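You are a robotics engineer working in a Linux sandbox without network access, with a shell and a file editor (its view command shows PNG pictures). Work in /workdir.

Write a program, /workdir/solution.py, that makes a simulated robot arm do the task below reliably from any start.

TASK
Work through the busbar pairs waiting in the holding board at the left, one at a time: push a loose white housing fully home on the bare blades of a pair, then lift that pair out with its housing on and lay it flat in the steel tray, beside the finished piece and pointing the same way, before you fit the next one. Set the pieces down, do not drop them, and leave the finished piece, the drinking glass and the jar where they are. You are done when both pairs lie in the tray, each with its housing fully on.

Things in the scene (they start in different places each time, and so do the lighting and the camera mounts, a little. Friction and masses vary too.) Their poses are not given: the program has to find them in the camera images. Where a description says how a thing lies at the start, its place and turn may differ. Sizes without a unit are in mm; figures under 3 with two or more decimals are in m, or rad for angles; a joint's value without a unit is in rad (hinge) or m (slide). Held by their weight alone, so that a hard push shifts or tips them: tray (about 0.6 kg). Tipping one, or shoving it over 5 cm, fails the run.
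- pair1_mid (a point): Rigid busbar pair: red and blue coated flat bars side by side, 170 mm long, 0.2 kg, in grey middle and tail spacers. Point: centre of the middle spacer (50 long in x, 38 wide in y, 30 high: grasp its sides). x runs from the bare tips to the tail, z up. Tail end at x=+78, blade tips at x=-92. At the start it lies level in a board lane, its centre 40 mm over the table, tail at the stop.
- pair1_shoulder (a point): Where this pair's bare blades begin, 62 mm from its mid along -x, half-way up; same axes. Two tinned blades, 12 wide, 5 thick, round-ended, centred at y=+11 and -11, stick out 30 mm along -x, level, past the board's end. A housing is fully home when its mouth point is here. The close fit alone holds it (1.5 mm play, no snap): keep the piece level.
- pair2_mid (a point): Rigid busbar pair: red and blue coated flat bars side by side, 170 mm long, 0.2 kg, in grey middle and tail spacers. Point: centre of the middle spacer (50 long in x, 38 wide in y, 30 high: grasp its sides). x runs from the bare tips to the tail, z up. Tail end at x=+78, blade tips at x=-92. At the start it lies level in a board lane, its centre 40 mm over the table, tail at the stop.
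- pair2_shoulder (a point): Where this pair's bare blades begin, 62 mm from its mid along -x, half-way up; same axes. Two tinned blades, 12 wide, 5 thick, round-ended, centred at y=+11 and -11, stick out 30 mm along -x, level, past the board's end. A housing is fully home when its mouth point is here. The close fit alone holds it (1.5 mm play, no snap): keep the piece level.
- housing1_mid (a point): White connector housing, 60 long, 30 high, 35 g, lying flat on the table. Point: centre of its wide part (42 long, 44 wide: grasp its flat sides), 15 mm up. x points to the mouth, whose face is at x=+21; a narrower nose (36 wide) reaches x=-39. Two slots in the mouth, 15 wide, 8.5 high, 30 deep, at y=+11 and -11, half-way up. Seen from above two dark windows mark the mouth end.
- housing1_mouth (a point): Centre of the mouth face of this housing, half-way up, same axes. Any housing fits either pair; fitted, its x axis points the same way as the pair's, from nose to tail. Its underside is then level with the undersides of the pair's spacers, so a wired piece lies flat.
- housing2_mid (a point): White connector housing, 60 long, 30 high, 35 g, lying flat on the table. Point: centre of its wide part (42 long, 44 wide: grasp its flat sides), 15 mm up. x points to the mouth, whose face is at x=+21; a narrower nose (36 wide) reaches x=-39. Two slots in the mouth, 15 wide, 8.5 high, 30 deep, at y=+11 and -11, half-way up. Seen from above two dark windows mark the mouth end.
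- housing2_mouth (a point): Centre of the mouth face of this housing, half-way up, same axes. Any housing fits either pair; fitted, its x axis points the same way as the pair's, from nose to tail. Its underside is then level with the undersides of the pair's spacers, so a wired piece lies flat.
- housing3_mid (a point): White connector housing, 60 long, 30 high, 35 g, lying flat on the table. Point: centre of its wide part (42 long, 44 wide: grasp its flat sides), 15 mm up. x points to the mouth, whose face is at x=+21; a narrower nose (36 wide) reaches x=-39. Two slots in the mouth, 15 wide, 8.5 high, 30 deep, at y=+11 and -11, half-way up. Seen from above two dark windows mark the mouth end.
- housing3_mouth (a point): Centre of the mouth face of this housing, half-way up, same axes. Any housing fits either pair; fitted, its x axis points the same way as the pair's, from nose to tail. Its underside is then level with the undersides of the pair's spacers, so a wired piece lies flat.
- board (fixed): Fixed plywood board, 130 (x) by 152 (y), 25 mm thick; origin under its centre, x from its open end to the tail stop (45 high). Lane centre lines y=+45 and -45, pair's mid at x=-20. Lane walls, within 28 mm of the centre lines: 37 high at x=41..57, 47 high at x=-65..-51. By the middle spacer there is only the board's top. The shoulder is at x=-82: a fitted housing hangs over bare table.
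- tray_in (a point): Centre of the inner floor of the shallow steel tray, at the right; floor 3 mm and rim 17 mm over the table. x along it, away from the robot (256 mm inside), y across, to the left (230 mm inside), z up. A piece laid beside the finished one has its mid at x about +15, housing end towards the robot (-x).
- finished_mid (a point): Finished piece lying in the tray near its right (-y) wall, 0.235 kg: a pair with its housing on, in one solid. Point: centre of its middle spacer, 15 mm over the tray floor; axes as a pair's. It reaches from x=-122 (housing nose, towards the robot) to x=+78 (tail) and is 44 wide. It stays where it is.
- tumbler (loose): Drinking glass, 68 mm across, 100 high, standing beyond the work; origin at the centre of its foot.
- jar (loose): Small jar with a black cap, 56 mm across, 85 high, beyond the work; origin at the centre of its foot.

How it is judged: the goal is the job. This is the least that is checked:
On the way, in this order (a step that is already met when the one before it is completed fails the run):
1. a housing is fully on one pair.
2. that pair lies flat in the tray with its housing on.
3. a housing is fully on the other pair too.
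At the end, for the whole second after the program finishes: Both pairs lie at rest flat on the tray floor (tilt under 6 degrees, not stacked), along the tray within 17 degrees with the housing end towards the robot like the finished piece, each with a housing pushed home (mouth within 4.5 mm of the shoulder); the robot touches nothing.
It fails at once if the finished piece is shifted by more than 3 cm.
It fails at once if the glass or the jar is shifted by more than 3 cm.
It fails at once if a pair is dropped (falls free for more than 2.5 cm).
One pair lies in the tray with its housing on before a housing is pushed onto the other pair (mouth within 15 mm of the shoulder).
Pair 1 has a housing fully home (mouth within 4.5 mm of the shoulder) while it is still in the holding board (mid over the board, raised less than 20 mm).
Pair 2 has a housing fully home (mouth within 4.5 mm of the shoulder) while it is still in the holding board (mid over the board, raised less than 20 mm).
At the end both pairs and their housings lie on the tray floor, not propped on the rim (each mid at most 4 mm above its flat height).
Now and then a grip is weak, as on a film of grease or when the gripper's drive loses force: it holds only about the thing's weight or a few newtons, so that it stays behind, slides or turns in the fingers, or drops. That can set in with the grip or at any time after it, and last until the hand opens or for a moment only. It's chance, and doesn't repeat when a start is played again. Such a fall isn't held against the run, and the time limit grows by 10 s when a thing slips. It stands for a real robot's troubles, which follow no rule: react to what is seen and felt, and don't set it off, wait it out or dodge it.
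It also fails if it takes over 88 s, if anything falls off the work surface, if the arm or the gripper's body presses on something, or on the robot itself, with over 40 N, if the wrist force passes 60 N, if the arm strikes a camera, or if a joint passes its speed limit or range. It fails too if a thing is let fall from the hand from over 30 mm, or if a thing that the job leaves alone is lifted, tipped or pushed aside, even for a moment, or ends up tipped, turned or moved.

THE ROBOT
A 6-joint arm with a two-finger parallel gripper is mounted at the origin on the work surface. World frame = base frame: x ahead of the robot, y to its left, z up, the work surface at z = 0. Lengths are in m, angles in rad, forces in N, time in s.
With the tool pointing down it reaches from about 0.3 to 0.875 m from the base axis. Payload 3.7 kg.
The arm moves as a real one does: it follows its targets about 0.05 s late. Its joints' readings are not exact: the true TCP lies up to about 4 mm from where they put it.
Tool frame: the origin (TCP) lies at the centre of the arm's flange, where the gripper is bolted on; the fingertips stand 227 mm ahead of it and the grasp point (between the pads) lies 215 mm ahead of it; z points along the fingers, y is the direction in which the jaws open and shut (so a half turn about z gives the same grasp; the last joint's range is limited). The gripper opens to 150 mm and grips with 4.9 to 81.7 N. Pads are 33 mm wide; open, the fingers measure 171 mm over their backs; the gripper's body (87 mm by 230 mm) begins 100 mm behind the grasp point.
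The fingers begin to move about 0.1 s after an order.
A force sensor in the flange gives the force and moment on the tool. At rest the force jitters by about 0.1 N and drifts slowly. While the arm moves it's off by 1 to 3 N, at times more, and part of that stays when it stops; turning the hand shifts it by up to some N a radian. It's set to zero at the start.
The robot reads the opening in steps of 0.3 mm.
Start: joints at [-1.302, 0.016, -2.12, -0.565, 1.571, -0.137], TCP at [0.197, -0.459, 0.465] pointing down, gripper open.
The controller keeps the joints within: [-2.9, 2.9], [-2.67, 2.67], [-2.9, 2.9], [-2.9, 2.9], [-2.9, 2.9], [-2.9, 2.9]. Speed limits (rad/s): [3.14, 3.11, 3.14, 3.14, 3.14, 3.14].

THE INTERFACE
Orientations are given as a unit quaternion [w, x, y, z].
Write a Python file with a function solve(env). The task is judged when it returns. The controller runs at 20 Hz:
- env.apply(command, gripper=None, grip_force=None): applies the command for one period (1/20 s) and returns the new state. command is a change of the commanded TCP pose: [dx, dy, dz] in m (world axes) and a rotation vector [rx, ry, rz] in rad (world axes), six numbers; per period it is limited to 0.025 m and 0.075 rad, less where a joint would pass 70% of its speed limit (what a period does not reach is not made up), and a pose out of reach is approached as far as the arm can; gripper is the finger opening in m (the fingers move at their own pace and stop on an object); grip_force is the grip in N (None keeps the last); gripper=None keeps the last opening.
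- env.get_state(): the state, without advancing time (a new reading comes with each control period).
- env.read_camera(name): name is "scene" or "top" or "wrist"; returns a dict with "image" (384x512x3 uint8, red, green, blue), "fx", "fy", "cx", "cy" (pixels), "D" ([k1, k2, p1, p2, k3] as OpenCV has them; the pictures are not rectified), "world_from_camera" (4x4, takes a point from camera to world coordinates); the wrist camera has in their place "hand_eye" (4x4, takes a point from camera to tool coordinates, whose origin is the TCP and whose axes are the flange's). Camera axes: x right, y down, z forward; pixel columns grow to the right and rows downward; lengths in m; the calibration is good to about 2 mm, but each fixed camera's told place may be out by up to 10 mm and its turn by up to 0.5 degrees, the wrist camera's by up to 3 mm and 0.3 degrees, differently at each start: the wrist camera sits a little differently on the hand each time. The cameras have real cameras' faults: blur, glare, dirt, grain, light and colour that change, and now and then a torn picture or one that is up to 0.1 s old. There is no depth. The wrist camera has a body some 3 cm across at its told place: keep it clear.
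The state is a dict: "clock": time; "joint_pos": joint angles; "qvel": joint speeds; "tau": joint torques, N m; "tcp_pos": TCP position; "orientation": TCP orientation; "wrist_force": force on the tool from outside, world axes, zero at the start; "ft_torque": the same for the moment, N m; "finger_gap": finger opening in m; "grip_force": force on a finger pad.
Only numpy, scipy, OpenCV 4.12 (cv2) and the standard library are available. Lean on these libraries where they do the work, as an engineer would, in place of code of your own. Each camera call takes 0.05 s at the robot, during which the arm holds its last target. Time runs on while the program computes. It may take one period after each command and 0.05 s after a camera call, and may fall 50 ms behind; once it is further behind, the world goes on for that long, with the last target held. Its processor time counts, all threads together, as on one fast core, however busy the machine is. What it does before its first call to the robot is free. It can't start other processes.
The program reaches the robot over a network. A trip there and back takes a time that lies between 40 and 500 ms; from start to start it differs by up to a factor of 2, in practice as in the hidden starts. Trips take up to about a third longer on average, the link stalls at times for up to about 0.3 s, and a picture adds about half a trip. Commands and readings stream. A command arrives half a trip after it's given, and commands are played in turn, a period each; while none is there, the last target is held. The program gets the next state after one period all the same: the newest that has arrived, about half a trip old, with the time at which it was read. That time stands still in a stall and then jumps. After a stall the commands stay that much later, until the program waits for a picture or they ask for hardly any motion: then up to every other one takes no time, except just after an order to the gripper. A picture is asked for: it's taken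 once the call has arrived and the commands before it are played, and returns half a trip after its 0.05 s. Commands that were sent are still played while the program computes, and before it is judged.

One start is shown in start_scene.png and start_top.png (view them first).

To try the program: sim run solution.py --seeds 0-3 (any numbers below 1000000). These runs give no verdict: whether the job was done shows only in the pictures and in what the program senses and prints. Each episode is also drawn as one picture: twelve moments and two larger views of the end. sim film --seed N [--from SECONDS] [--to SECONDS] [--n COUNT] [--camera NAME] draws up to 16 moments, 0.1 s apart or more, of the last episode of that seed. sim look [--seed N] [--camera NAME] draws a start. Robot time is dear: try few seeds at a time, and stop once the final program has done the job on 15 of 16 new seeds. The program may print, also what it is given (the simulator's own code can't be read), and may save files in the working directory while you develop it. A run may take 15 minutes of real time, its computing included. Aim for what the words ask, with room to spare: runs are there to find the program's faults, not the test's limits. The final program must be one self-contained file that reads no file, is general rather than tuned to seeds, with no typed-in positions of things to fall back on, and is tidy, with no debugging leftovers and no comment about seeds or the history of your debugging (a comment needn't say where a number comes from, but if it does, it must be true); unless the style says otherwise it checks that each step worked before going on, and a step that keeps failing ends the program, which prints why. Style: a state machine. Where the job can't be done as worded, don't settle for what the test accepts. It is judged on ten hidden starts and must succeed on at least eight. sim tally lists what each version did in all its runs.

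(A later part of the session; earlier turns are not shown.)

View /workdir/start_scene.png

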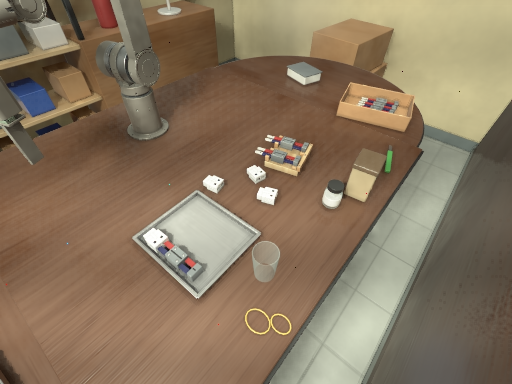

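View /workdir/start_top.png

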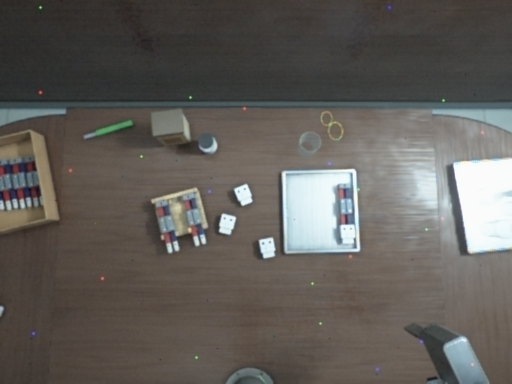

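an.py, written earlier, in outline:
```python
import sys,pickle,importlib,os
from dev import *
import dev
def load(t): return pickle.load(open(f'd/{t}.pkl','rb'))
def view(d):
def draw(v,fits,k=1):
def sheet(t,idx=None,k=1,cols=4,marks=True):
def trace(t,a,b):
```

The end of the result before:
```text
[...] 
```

```bash
cd /workdir; python3 -c "
from an import *
L=load('86f6d');trace('86f6d',49.3,50.4)
for f in L['fits']:
    if 49<L['views'][f[0]]['clock']<51: print(f[0],f[1],fmt(inv(L['views'][f[0]]['hand'])@f[3]),round(f[4],2))
idx=[i for i,v in enumerate(L['views']) if 49<v['clock']<51 or 61<v['clock']<69]
sheet('86f6d',idx,marks=False);cv2.imwrite('m2.png',cv2.imread('m.png'))
"; ls -la d; sim film --seed 10 --from 39 --to 55.2 --n 16 --camera wrist
```

View /workdir/m2.png

```text
49.32 [613.8  292.87  45.  ] err [ 0.2  -0.24  0.49] [-0.   -0.07  0.  ] trim [-0.  0. -0.] F [1.61 0.46 0.4 ] M [-0.05  0.07  0.01] 37.8 50.0 
49.37 [613.8  292.87  45.  ] err [ 0.21 -0.25  0.49] [-0.   -0.07 -0.  ] trim [-0.  0. -0.] F [1.46 0.24 0.17] M [-0.11  0.13  0.  ] 37.8 50.0 
49.42 [613.8  292.87  45.  ] err [ 0.21 -0.24  0.49] [-0.   -0.07  0.  ] trim [-0.  0. -0.] F [1.26 0.44 0.07] M [-0.11  0.15  0.  ] 37.8 50.0 
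49.61 [613.78 292.87  45.73] err [ 0.24 -0.24 -0.23] [-0.   -0.07  0.01] trim [-0.  0. -0.] F [ 0.67  0.52 -0.4 ] M [-0.14  0.27 -0.04] 37.8 50.0 {'gripper': None}
49.66 [613.72 292.89  47.72] err [ 0.3  -0.24 -2.22] [-0.   -0.07  0.03] trim [-0.  0. -0.] F [ 0.88  0.61 -1.92] M [-0.07  0.18 -0.04] 37.8 50.0 {'gripper': None}
49.71 [613.65 292.9   50.42] err [ 0.33 -0.3  -4.57] [-0.02 -0.06  0.07] trim [-0.  0. -0.] F [ 1.83  0.69 -1.99] M [ 0.01 -0.04 -0.01] 37.8 21.3 {'gripper': None}
49.76 [613.57 292.92  53.07] err [ 0.23 -0.43 -5.87] [-0.04 -0.02  0.1 ] trim [-0.  0. -0.] F [ 1.21  0.75 -1.46] M [ 0.09 -0.02 -0.  ] 37.8 12.0 {'gripper': None}
49.81 [613.52 292.93  54.93] err [ 0.26 -0.4  -5.05] [-0.04 -0.02  0.1 ] trim [-0.  0. -0.] F [ 1.75  0.71 -2.52] M [ 0.08  0.03 -0.01] 37.8 50.1 {'gripper': None}
49.85 [613.5  292.94  55.5 ] err [ 0.36 -0.31 -2.93] [-0.03 -0.06  0.07] trim [-0.  0. -0.] F [ 1.63  0.53 -2.15] M [ 0.01  0.03 -0.01] 37.8 50.0 {'gripper': None}
49.91 [613.5  292.94  55.5 ] err [ 0.45 -0.08  0.3 ] [ 0.01 -0.11  0.04] trim [-0.  0. -0.] F [-0.84  0.15 -1.65] M [-0.02  0.64 -0.01] 37.8 50.0 
49.96 [613.5  292.94  55.5 ] err [0.43 0.07 1.61] [ 0.03 -0.14  0.04] trim [-0.  0. -0.] F [-0.72  0.55 -2.36] M [-0.01  0.72 -0.01] 37.8 50.0 
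50.01 [613.5  292.94  55.5 ] err [0.43 0.11 1.76] [ 0.03 -0.15  0.03] trim [-0.  0. -0.] F [ 0.48  1.03 -2.99] M [0.07 0.39 0.02] 37.8 50.0 
50.06 [613.5  292.94  55.5 ] err [0.43 0.11 1.76] [ 0.03 -0.15  0.04] trim [-0.  0. -0.] F [ 0.37  0.98 -3.03] M [0.03 0.47 0.01] 37.8 50.0 
50.25 [613.5  292.94  55.5 ] err [0.41 0.09 1.44] [ 0.02 -0.13  0.03] trim [-0.  0. -0.] F [ 0.71  0.71 -1.54] M [0.04 0.3  0.01] 37.8 50.0 
50.30 [613.5  292.94  55.5 ] err [0.41 0.07 1.28] [ 0.01 -0.12  0.02] trim [-0.  0. -0.] F [ 1.31  0.57 -1.69] M [ 0.02  0.16 -0.  ] 37.8 50.0 
24 PAIR (6.3 0.1 -5.6 | 0.14 0.07 -0.14) 0.92
25 PAIR (6.5 -0.0 -9.1 | 0.11 0.06 -0.25) 0.94
26 PAIR (6.5 -0.0 -9.0 | 0.12 0.06 -0.25) 0.94
26 PAIR (6.4 -0.2 -9.3 | 0.12 0.44 -1.53) 0.99
26 PAIR (6.4 -0.2 -9.4 | 0.11 0.51 -1.53) 0.99
total 213164
drwxr-xr-x 2 agent agent     4096 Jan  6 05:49 .
drwxr-xr-x 4 agent agent     4096 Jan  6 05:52 ..
-rw-r--r-- 1 agent agent 16057807 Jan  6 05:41 017b6.pkl
-rw-r--r-- 1 agent agent 15501908 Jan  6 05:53 2ed67.pkl
-rw-r--r-- 1 agent agent 15993901 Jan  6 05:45 3e327.pkl
-rw-r--r-- 1 agent agent 20871898 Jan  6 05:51 5b0bb.pkl
-rw-r--r-- 1 agent agent 21565438 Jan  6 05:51 79fa1.pkl
-rw-r--r-- 1 agent agent 28856616 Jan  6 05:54 86f6d.pkl
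-rw-r--r-- 1 agent agent 23346238 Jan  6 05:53 8940a.pkl
-rw-r--r-- 1 agent agent 15415731 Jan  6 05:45 b0bb7.pkl
-rw-r--r-- 1 agent agent 16007448 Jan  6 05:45 b7f20.pkl
-rw-r--r-- 1 agent agent 16630236 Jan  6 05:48 c5049.pkl
-rw-r--r-- 1 agent agent 20316305 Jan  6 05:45 d7ea9.pkl
-rw-r--r-- 1 agent agent  1770695 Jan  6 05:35 p0.pkl
-rw-r--r-- 1 agent agent  5907068 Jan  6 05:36 p1.pkl
picture: /workdir/pics/part_0_10.png
```

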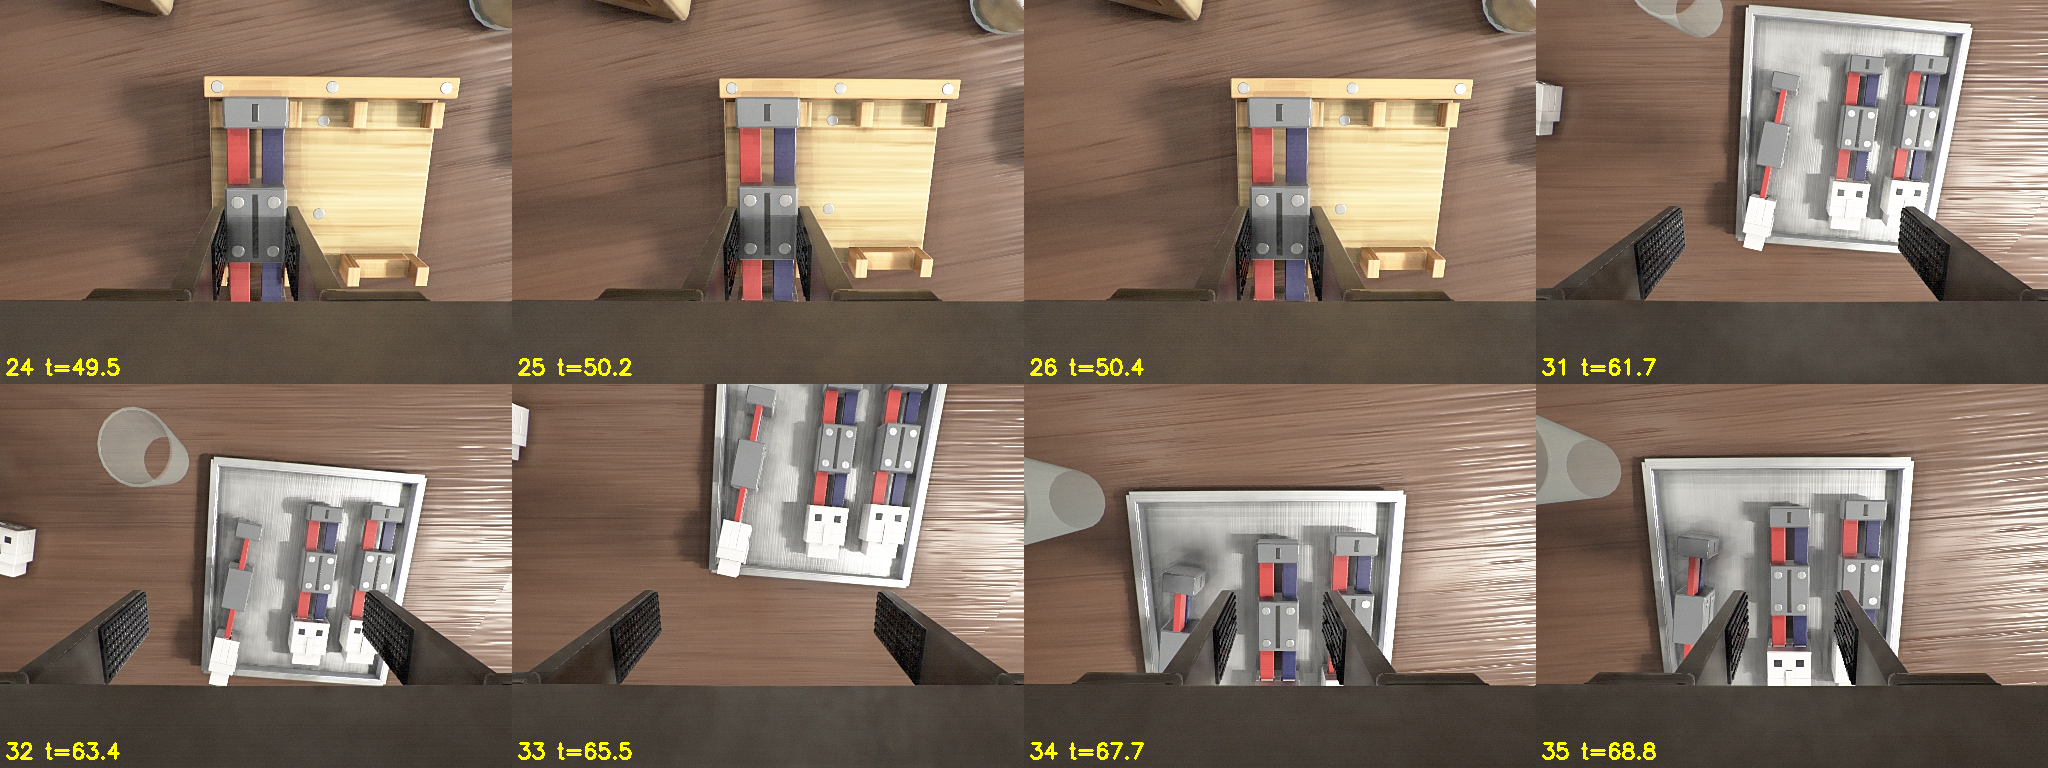

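View /workdir/pics/part_0_10.png

```bash
cd /workdir; python3 -c "
from an import *
L=load('2ed67');print(L['say'][-3:]);trace('2ed67',49.2,51.3);trace('2ed67',54.3,56)
for f in L['fits']:
    if 40<L['views'][f[0]]['clock'] and f[4]>.6: print(f[0],f[1],fmt(f[3]),round(f[4],2))
"
```

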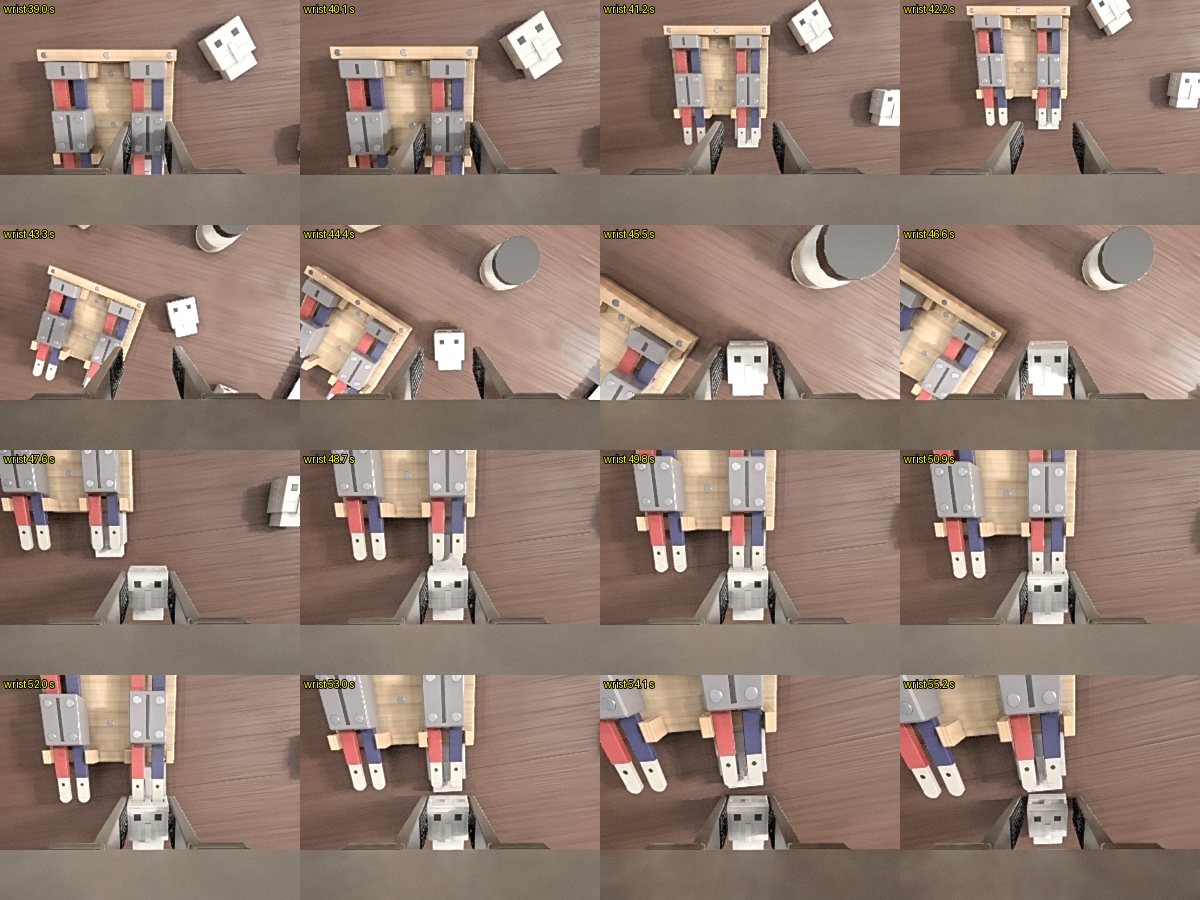

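```text
[(54.8583, 'sight_housing'), (55.0583, '  the hand met something'), (55.0583, 'recover_bump')]
49.24 [459.13 208.18  44.84] err [-0.23  0.35  0.19] [-0.03 -0.11  0.08] trim [ 0.   -0.21 -0.24] F [-0.8  -2.42  1.16] M [0.14 0.12 0.06] 43.9 25.0 
49.29 [460.13 208.05  44.84] err [-1.12  0.14 -0.13] [-0.06 -0.05  0.08] trim [ 0.   -0.25 -0.26] F [-0.77 -2.21  1.95] M [0.1  0.21 0.05] 43.9 25.0 
49.34 [461.12 207.93  44.84] err [-1.39  0.03 -0.29] [-0.07 -0.01  0.08] trim [ 0.   -0.27 -0.25] F [-1.04 -2.15  2.5 ] M [0.09 0.34 0.06] 43.9 25.0 
49.39 [462.11 207.8   44.84] err [-1.18  0.2  -0.14] [-0.02 -0.02  0.06] trim [ 0.   -0.28 -0.21] F [-4.13 -2.95  9.06] M [-0.1   1.1   0.06] 43.9 25.0 
49.44 [463.1  207.68  44.84] err [-0.86  0.36  0.14] [ 0.02 -0.05  0.05] trim [ 0.   -0.3  -0.19] F [-2.05 -1.96  6.75] M [0.08 0.73 0.09] 43.9 25.0 
49.49 [464.1  207.56  44.84] err [-0.69  0.34  0.23] [ 0.02 -0.06  0.04] trim [ 0.   -0.35 -0.21] F [-1.76 -2.11  5.28] M [0.12 0.56 0.07] 43.9 25.0 
49.54 [465.09 207.43  44.84] err [-0.63  0.32  0.27] [ 0.03 -0.06  0.03] trim [ 0.   -0.4  -0.24] F [-2.31 -2.69  5.86] M [0.11 0.58 0.07] 43.9 25.0 
49.59 [466.08 207.31  44.84] err [-0.59  0.32  0.31] [ 0.03 -0.07  0.02] trim [ 0.   -0.44 -0.27] F [-2.29 -2.28  6.65] M [0.12 0.63 0.1 ] 43.9 25.0 
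49.64 [467.07 207.18  44.84] err [-0.57  0.3   0.33] [ 0.04 -0.06  0.02] trim [ 0.   -0.48 -0.31] F [-2.11 -2.93  6.62] M [0.15 0.64 0.09] 43.9 25.0 
49.69 [468.06 207.06  44.84] err [-0.52  0.29  0.35] [ 0.04 -0.06  0.01] trim [ 0.   -0.52 -0.36] F [-2.43 -2.28  6.71] M [0.15 0.65 0.08] 43.9 25.0 
49.74 [469.06 206.94  44.84] err [-0.48  0.28  0.36] [ 0.04 -0.06  0.01] trim [ 0.   -0.56 -0.4 ] F [-2.54 -2.49  8.  ] M [0.12 0.7  0.09] 43.9 25.0 
49.79 [470.05 206.81  44.84] err [-0.44  0.28  0.38] [ 0.04 -0.06  0.01] trim [ 0.   -0.6  -0.45] F [-2.71 -2.3   7.98] M [0.13 0.72 0.08] 43.9 25.0 
49.84 [471.04 206.69  44.84] err [-0.4   0.28  0.39] [ 0.04 -0.06  0.01] trim [ 0.   -0.64 -0.5 ] F [-3.25 -1.86  8.31] M [0.14 0.75 0.06] 43.9 25.0 
49.89 [472.03 206.56  44.84] err [-0.36  0.28  0.4 ] [ 0.05 -0.06  0.01] trim [ 0.   -0.68 -0.56] F [-3.4  -1.61  8.51] M [0.15 0.77 0.06] 43.9 25.0 
49.94 [473.03 206.44  44.84] err [-0.32  0.29  0.41] [ 0.05 -0.06  0.01] trim [ 0.   -0.71 -0.61] F [-3.52 -1.41  8.64] M [0.17 0.81 0.07] 43.9 25.0 
49.99 [474.02 206.31  44.84] err [-0.92  0.26  0.22] [ 0.05  0.01 -0.  ] trim [ 0.   -0.75 -0.66] F [-17.85  -6.23  25.58] M [-1.07  4.2  -0.04] 43.9 25.0 
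50.04 [474.02 206.31  44.84] err [-0.76  0.25  0.06] [0.06 0.09 0.02] trim [ 0.   -0.75 -0.66] F [-19.9   -6.06  26.08] M [-1.01  4.75 -0.01] 43.9 25.0 
50.09 [474.02 206.31  44.84] err [-0.48  0.25 -0.18] [0.05 0.17 0.03] trim [ 0.   -0.75 -0.66] F [-20.04  -5.91  24.16] M [-0.84  4.81 -0.01] 43.9 25.0 
50.14 [474.02 206.31  44.84] err [-0.29  0.26 -0.36] [0.05 0.2  0.04] trim [ 0.   -0.75 -0.66] F [-20.69  -7.11  24.4 ] M [-0.97  4.92 -0.03] 43.9 25.0 
50.19 [474.02 206.31  44.84] err [-0.27  0.25 -0.38] [0.05 0.21 0.03] trim [ 0.   -0.75 -0.66] F [-22.2   -7.2   26.94] M [-1.19  5.31 -0.07] 43.9 25.0 
50.39 [473.57 206.37  44.84] err [ 0.19  0.26 -0.38] [0.05 0.2  0.03] trim [ 0.   -0.64 -0.56] F [-22.28  -7.12  27.13] M [-1.19  5.32 -0.07] 43.9 25.0 {'gripper': None}
50.44 [472.26 206.54  44.84] err [ 1.51  0.26 -0.38] [0.05 0.21 0.03] trim [ 0.   -0.54 -0.48] F [-22.24  -7.09  27.1 ] M [-1.18  5.32 -0.06] 43.9 25.0 {'gripper': None}
50.49 [470.21 206.81  44.84] err [ 3.57  0.25 -0.38] [0.05 0.2  0.03] trim [ 0.   -0.46 -0.41] F [-20.06  -5.94  26.02] M [-0.95  4.8  -0.06] 43.9 25.0 {'gripper': None}
50.54 [467.61 207.15  44.84] err [ 6.13  0.19 -0.32] [0.05 0.15 0.04] trim [ 0.   -0.39 -0.35] F [-3.91 -1.17  6.25] M [0.17 1.05 0.05] 43.9 25.0 {'gripper': None}
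50.59 [475.71 206.91  42.31] err [-2.48 -1.09  2.18] [-0.09 -0.1  -0.03] trim [ 0.   -0.39 -0.35] F [ 1.01 -1.71  0.59] M [ 0.19 -0.15  0.06] 43.9 25.0 
50.64 [475.71 206.91  42.31] err [-4.29 -1.16  1.9 ] [-0.09 -0.12 -0.06] trim [ 0.   -0.39 -0.35] F [-0.82 -1.14  4.61] M [0.24 0.12 0.09] 43.9 25.0 
50.69 [475.71 206.91  42.31] err [-2.42 -0.94  1.46] [-0.1  -0.15 -0.01] trim [ 0.   -0.39 -0.35] F [-12.19 -13.27  30.41] M [-1.96  3.33  0.01] 43.9 25.0 
50.74 [475.71 206.91  42.31] err [-0.17 -0.8  -0.27] [-0.15  0.08  0.01] trim [ 0.   -0.39 -0.35] F [-21.01 -12.01  26.03] M [-2.21  5.34 -0.11] 43.9 25.0 
50.79 [475.71 206.91  42.31] err [ 0.29 -0.8  -0.81] [-0.17  0.12 -0.01] trim [ 0.   -0.39 -0.35] F [-19.92 -12.22  28.26] M [-2.21  4.93 -0.1 ] 43.9 25.0 
50.84 [475.71 206.91  42.31] err [ 0.3  -0.79 -0.8 ] [-0.17  0.12 -0.01] trim [ 0.   -0.39 -0.35] F [-19.97 -12.45  28.26] M [-2.23  4.92 -0.11] 43.9 25.0 
50.89 [475.71 206.91  42.31] err [ 0.3 -0.8 -0.8] [-0.17  0.12 -0.01] trim [ 0.   -0.39 -0.35] F [-20.16 -12.43  28.18] M [-2.23  4.91 -0.11] 43.9 25.0 
50.94 [475.71 206.91  42.92] err [ 0.3  -0.8  -1.42] [-0.17  0.12 -0.01] trim [ 0.   -0.33 -0.29] F [-20.04 -12.15  28.16] M [-2.25  4.9  -0.1 ] 43.9 25.0 {'gripper': None}
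50.99 [475.71 206.91  44.64] err [ 0.29 -0.8  -3.14] [-0.17  0.12 -0.01] trim [ 0.   -0.28 -0.25] F [-20.15 -12.37  27.9 ] M [-2.23  4.9  -0.11] 43.9 25.0 {'gripper': None}
51.04 [475.71 206.91  47.11] err [ 0.27 -0.82 -5.52] [-0.17  0.13 -0.01] trim [ 0.   -0.24 -0.21] F [-11.44  -8.84  13.2 ] M [-1.3   2.88 -0.06] 43.9 25.0 {'gripper': None}
51.09 [475.71 206.91  49.82] err [ 0.12 -0.79 -7.76] [-0.17  0.19  0.03] trim [ 0.   -0.21 -0.18] F [ 0.1  -2.46 -1.09] M [ 0.12 -0.01  0.07] 43.9 25.0 {'gripper': None}
51.14 [477.47 206.71  39.69] err [-1.69 -0.85  3.88] [-0.02  0.05  0.  ] trim [ 0.   -0.21 -0.18] F [ 0.62 -3.14 -2.34] M [ 0.1  -0.09  0.07] 43.9 25.0 
51.19 [477.47 206.71  39.69] err [-1.41 -0.7   6.58] [-0.01  0.01  0.  ] trim [ 0.   -0.21 -0.18] F [-0.86 -3.75 -1.88] M [0.02 0.25 0.08] 43.9 25.0 
51.24 [477.47 206.71  39.69] err [1.42 0.49 6.76] [ 0.14 -0.35  0.03] trim [ 0.   -0.21 -0.18] F [ 0.25 -1.86  2.72] M [ 0.14 -0.01  0.06] 43.9 25.0 
51.29 [477.47 206.71  39.69] err [2.75 0.84 2.74] [ 0.09 -0.34  0.05] trim [ 0.   -0.21 -0.18] F [-7.29 -5.12 22.1 ] M [-0.55  1.54  0.03] 43.9 25.0 
54.31 [436.37 211.94  19.26] err [2.25 0.93 3.58] [ 0.09 -0.26  0.06] trim [-0.69 -0.18 -0.  ] F [-0.2  -1.43  0.91] M [ 0.1  -0.41  0.02] 43.9 25.0 
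54.36 [436.37 211.94  18.26] err [2.28 0.98 3.67] [ 0.11 -0.27  0.05] trim [-0.99 -0.3  -0.  ] F [-0.41 -1.34  0.23] M [ 0.1  -0.44  0.01] 43.9 25.0 
54.41 [436.37 211.94  17.26] err [1.78 0.76 3.33] [ 0.08 -0.2   0.04] trim [-1.29 -0.43 -0.  ] F [ 0.11 -2.15  0.62] M [ 0.09 -0.41  0.03] 43.9 25.0 
54.46 [436.37 211.94  16.86] err [1.11 0.43 2.3 ] [ 0.04 -0.11  0.03] trim [-1.53 -0.53 -0.  ] F [-0.46 -2.84 -0.02] M [ 0.11 -0.42  0.03] 43.9 25.0 
54.51 [436.37 211.94  16.46] err [0.86 0.39 1.62] [ 0.04 -0.08  0.01] trim [-1.68 -0.59 -0.  ] F [-0.23 -4.68 12.43] M [-0.13  0.53  0.2 ] 43.9 32.3 
54.56 [436.37 211.94  16.46] err [1.01 0.49 1.29] [ 0.08 -0.11  0.01] trim [-1.68 -0.59 -0.  ] F [-5.33 -8.14 22.88] M [-0.81  2.4   0.56] 43.9 39.5 {'gripper': 0.06}
54.61 [436.37 211.94  16.46] err [1.02 0.5  1.27] [ 0.09 -0.12 -0.  ] trim [-1.68 -0.59 -0.  ] F [-5.64 -8.39 22.9 ] M [-0.84  2.49  0.58] 43.9 39.4 
54.66 [436.37 211.94  16.46] err [1.02 0.49 1.26] [ 0.09 -0.13 -0.  ] trim [-1.68 -0.59 -0.  ] F [-5.65 -8.34 23.01] M [-0.84  2.49  0.57] 43.9 39.5 
54.71 [436.37 211.94  16.46] err [1.08 0.14 1.21] [ 0.04 -0.14  0.01] trim [-1.68 -0.59 -0.  ] F [ -8.67 -17.73  31.62] M [-2.97  3.85  1.33] 45.1 15.3 
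54.76 [436.37 211.94  16.46] err [ 1.7  -1.45  1.1 ] [-0.22 -0.27  0.08] trim [-1.68 -0.59 -0.  ] F [ -6.83 -24.05  43.43] M [-4.21  4.33  1.79] 50.9 21.1 
54.81 [436.37 211.94  16.46] err [ 2.28 -2.93  1.15] [-0.41 -0.36  0.1 ] trim [-1.68 -0.59 -0.  ] F [-15.53 -34.94  56.01] M [-6.63  7.25  2.82] 56.4 27.7 
54.86 [436.37 211.94  16.46] err [ 2.51 -3.24  1.27] [-0.41 -0.38  0.07] trim [-1.68 -0.59 -0.  ] F [ -7.63 -26.41  43.92] M [-4.87  4.55  2.03] 58.6 21.5 
54.91 [436.37 211.94  18.32] err [ 2.6  -3.25 -0.55] [-0.42 -0.03  0.05] trim [-1.43 -0.5  -0.  ] F [ -7.47 -27.29  45.53] M [-5.    4.59  2.09] 59.2 22.2 {'gripper': 0.06}
54.96 [436.37 211.94  23.79] err [ 2.62 -3.32 -6.02] [-0.51  0.97  0.05] trim [-1.21 -0.43 -0.  ] F [ -7.74 -27.94  45.2 ] M [-5.13  4.71  2.16] 59.5 22.2 {'gripper': None}
55.01 [436.37 211.94  32.48] err [  2.58  -2.49 -14.17] [-0.48  2.49 -0.03] trim [-1.03 -0.36 -0.  ] F [ 2.7  -5.39  4.5 ] M [-0.54 -0.38  0.25] 59.8 2.2 {'gripper': None}
55.06 [439.32 210.17  15.73] err [-1.46  0.2   4.93] [ 0.29 -0.43 -0.15] trim [-1.03 -0.36 -0.  ] F [ 0.76 -1.36 -1.37] M [ 0.17 -0.47  0.01] 59.8 0.0 
55.11 [439.32 210.17  15.73] err [-2.05  0.08 10.4 ] [ 0.32 -1.55 -0.13] trim [-1.03 -0.36 -0.  ] F [-1.41 -3.37  4.22] M [ 0.04 -0.06  0.07] 60.1 0.0 
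55.16 [439.32 210.17  15.73] err [-2.37  0.21  9.49] [ 0.32 -1.23  0.02] trim [-1.03 -0.36 -0.  ] F [-1.86 -4.24  4.68] M [ 0.13 -0.06  0.04] 60.1 0.0 
18 PAIR (577.6 193.7 39.8 | -7.29 -0.00 -0.07) 0.96
18 PAIR (577.5 193.6 39.7 | -7.31 0.25 -1.42) 1.0
19 PAIR (577.6 193.6 39.9 | -7.19 -0.01 -0.06) 0.99
19 PAIR (577.8 193.5 39.7 | -7.21 -1.35 -1.34) 0.99
19 HOUSING (664.6 87.5 17.9 | 26.98 0.00 0.00) 1.0
20 HOUSING (665.4 85.8 15.8 | 27.87 -0.02 0.00) 0.94
21 HOUSING (665.0 85.3 14.6 | 28.21 -0.00 -0.01) 1.0
22 HOUSING (454.0 209.3 39.9 | -7.18 -0.03 -0.00) 1.0
22 BARE_PAIR (577.2 193.4 39.2 | -7.13 0.02 -0.00) 0.9
23 HOUSING (470.8 206.9 40.0 | -7.09 0.27 0.09) 1.0
23 PAIR (577.3 193.5 38.7 | -7.10 -0.02 -0.03) 0.8
24 HOUSING (495.1 206.7 45.4 | -1.61 -65.38 -5.52) 0.64
24 HOUSING (475.1 207.9 54.2 | 1.47 -6.71 6.05) 0.66
24 HOUSING (478.5 207.6 52.7 | -9.96 -24.12 3.59) 0.61
24 HOUSING (480.8 205.7 53.0 | -2.43 -43.29 -4.35) 0.76
24 HOUSING (483.5 205.2 53.1 | -3.01 -38.97 -4.28) 0.76
24 HOUSING (483.6 205.2 53.1 | -3.01 -39.02 -4.25) 0.76
```

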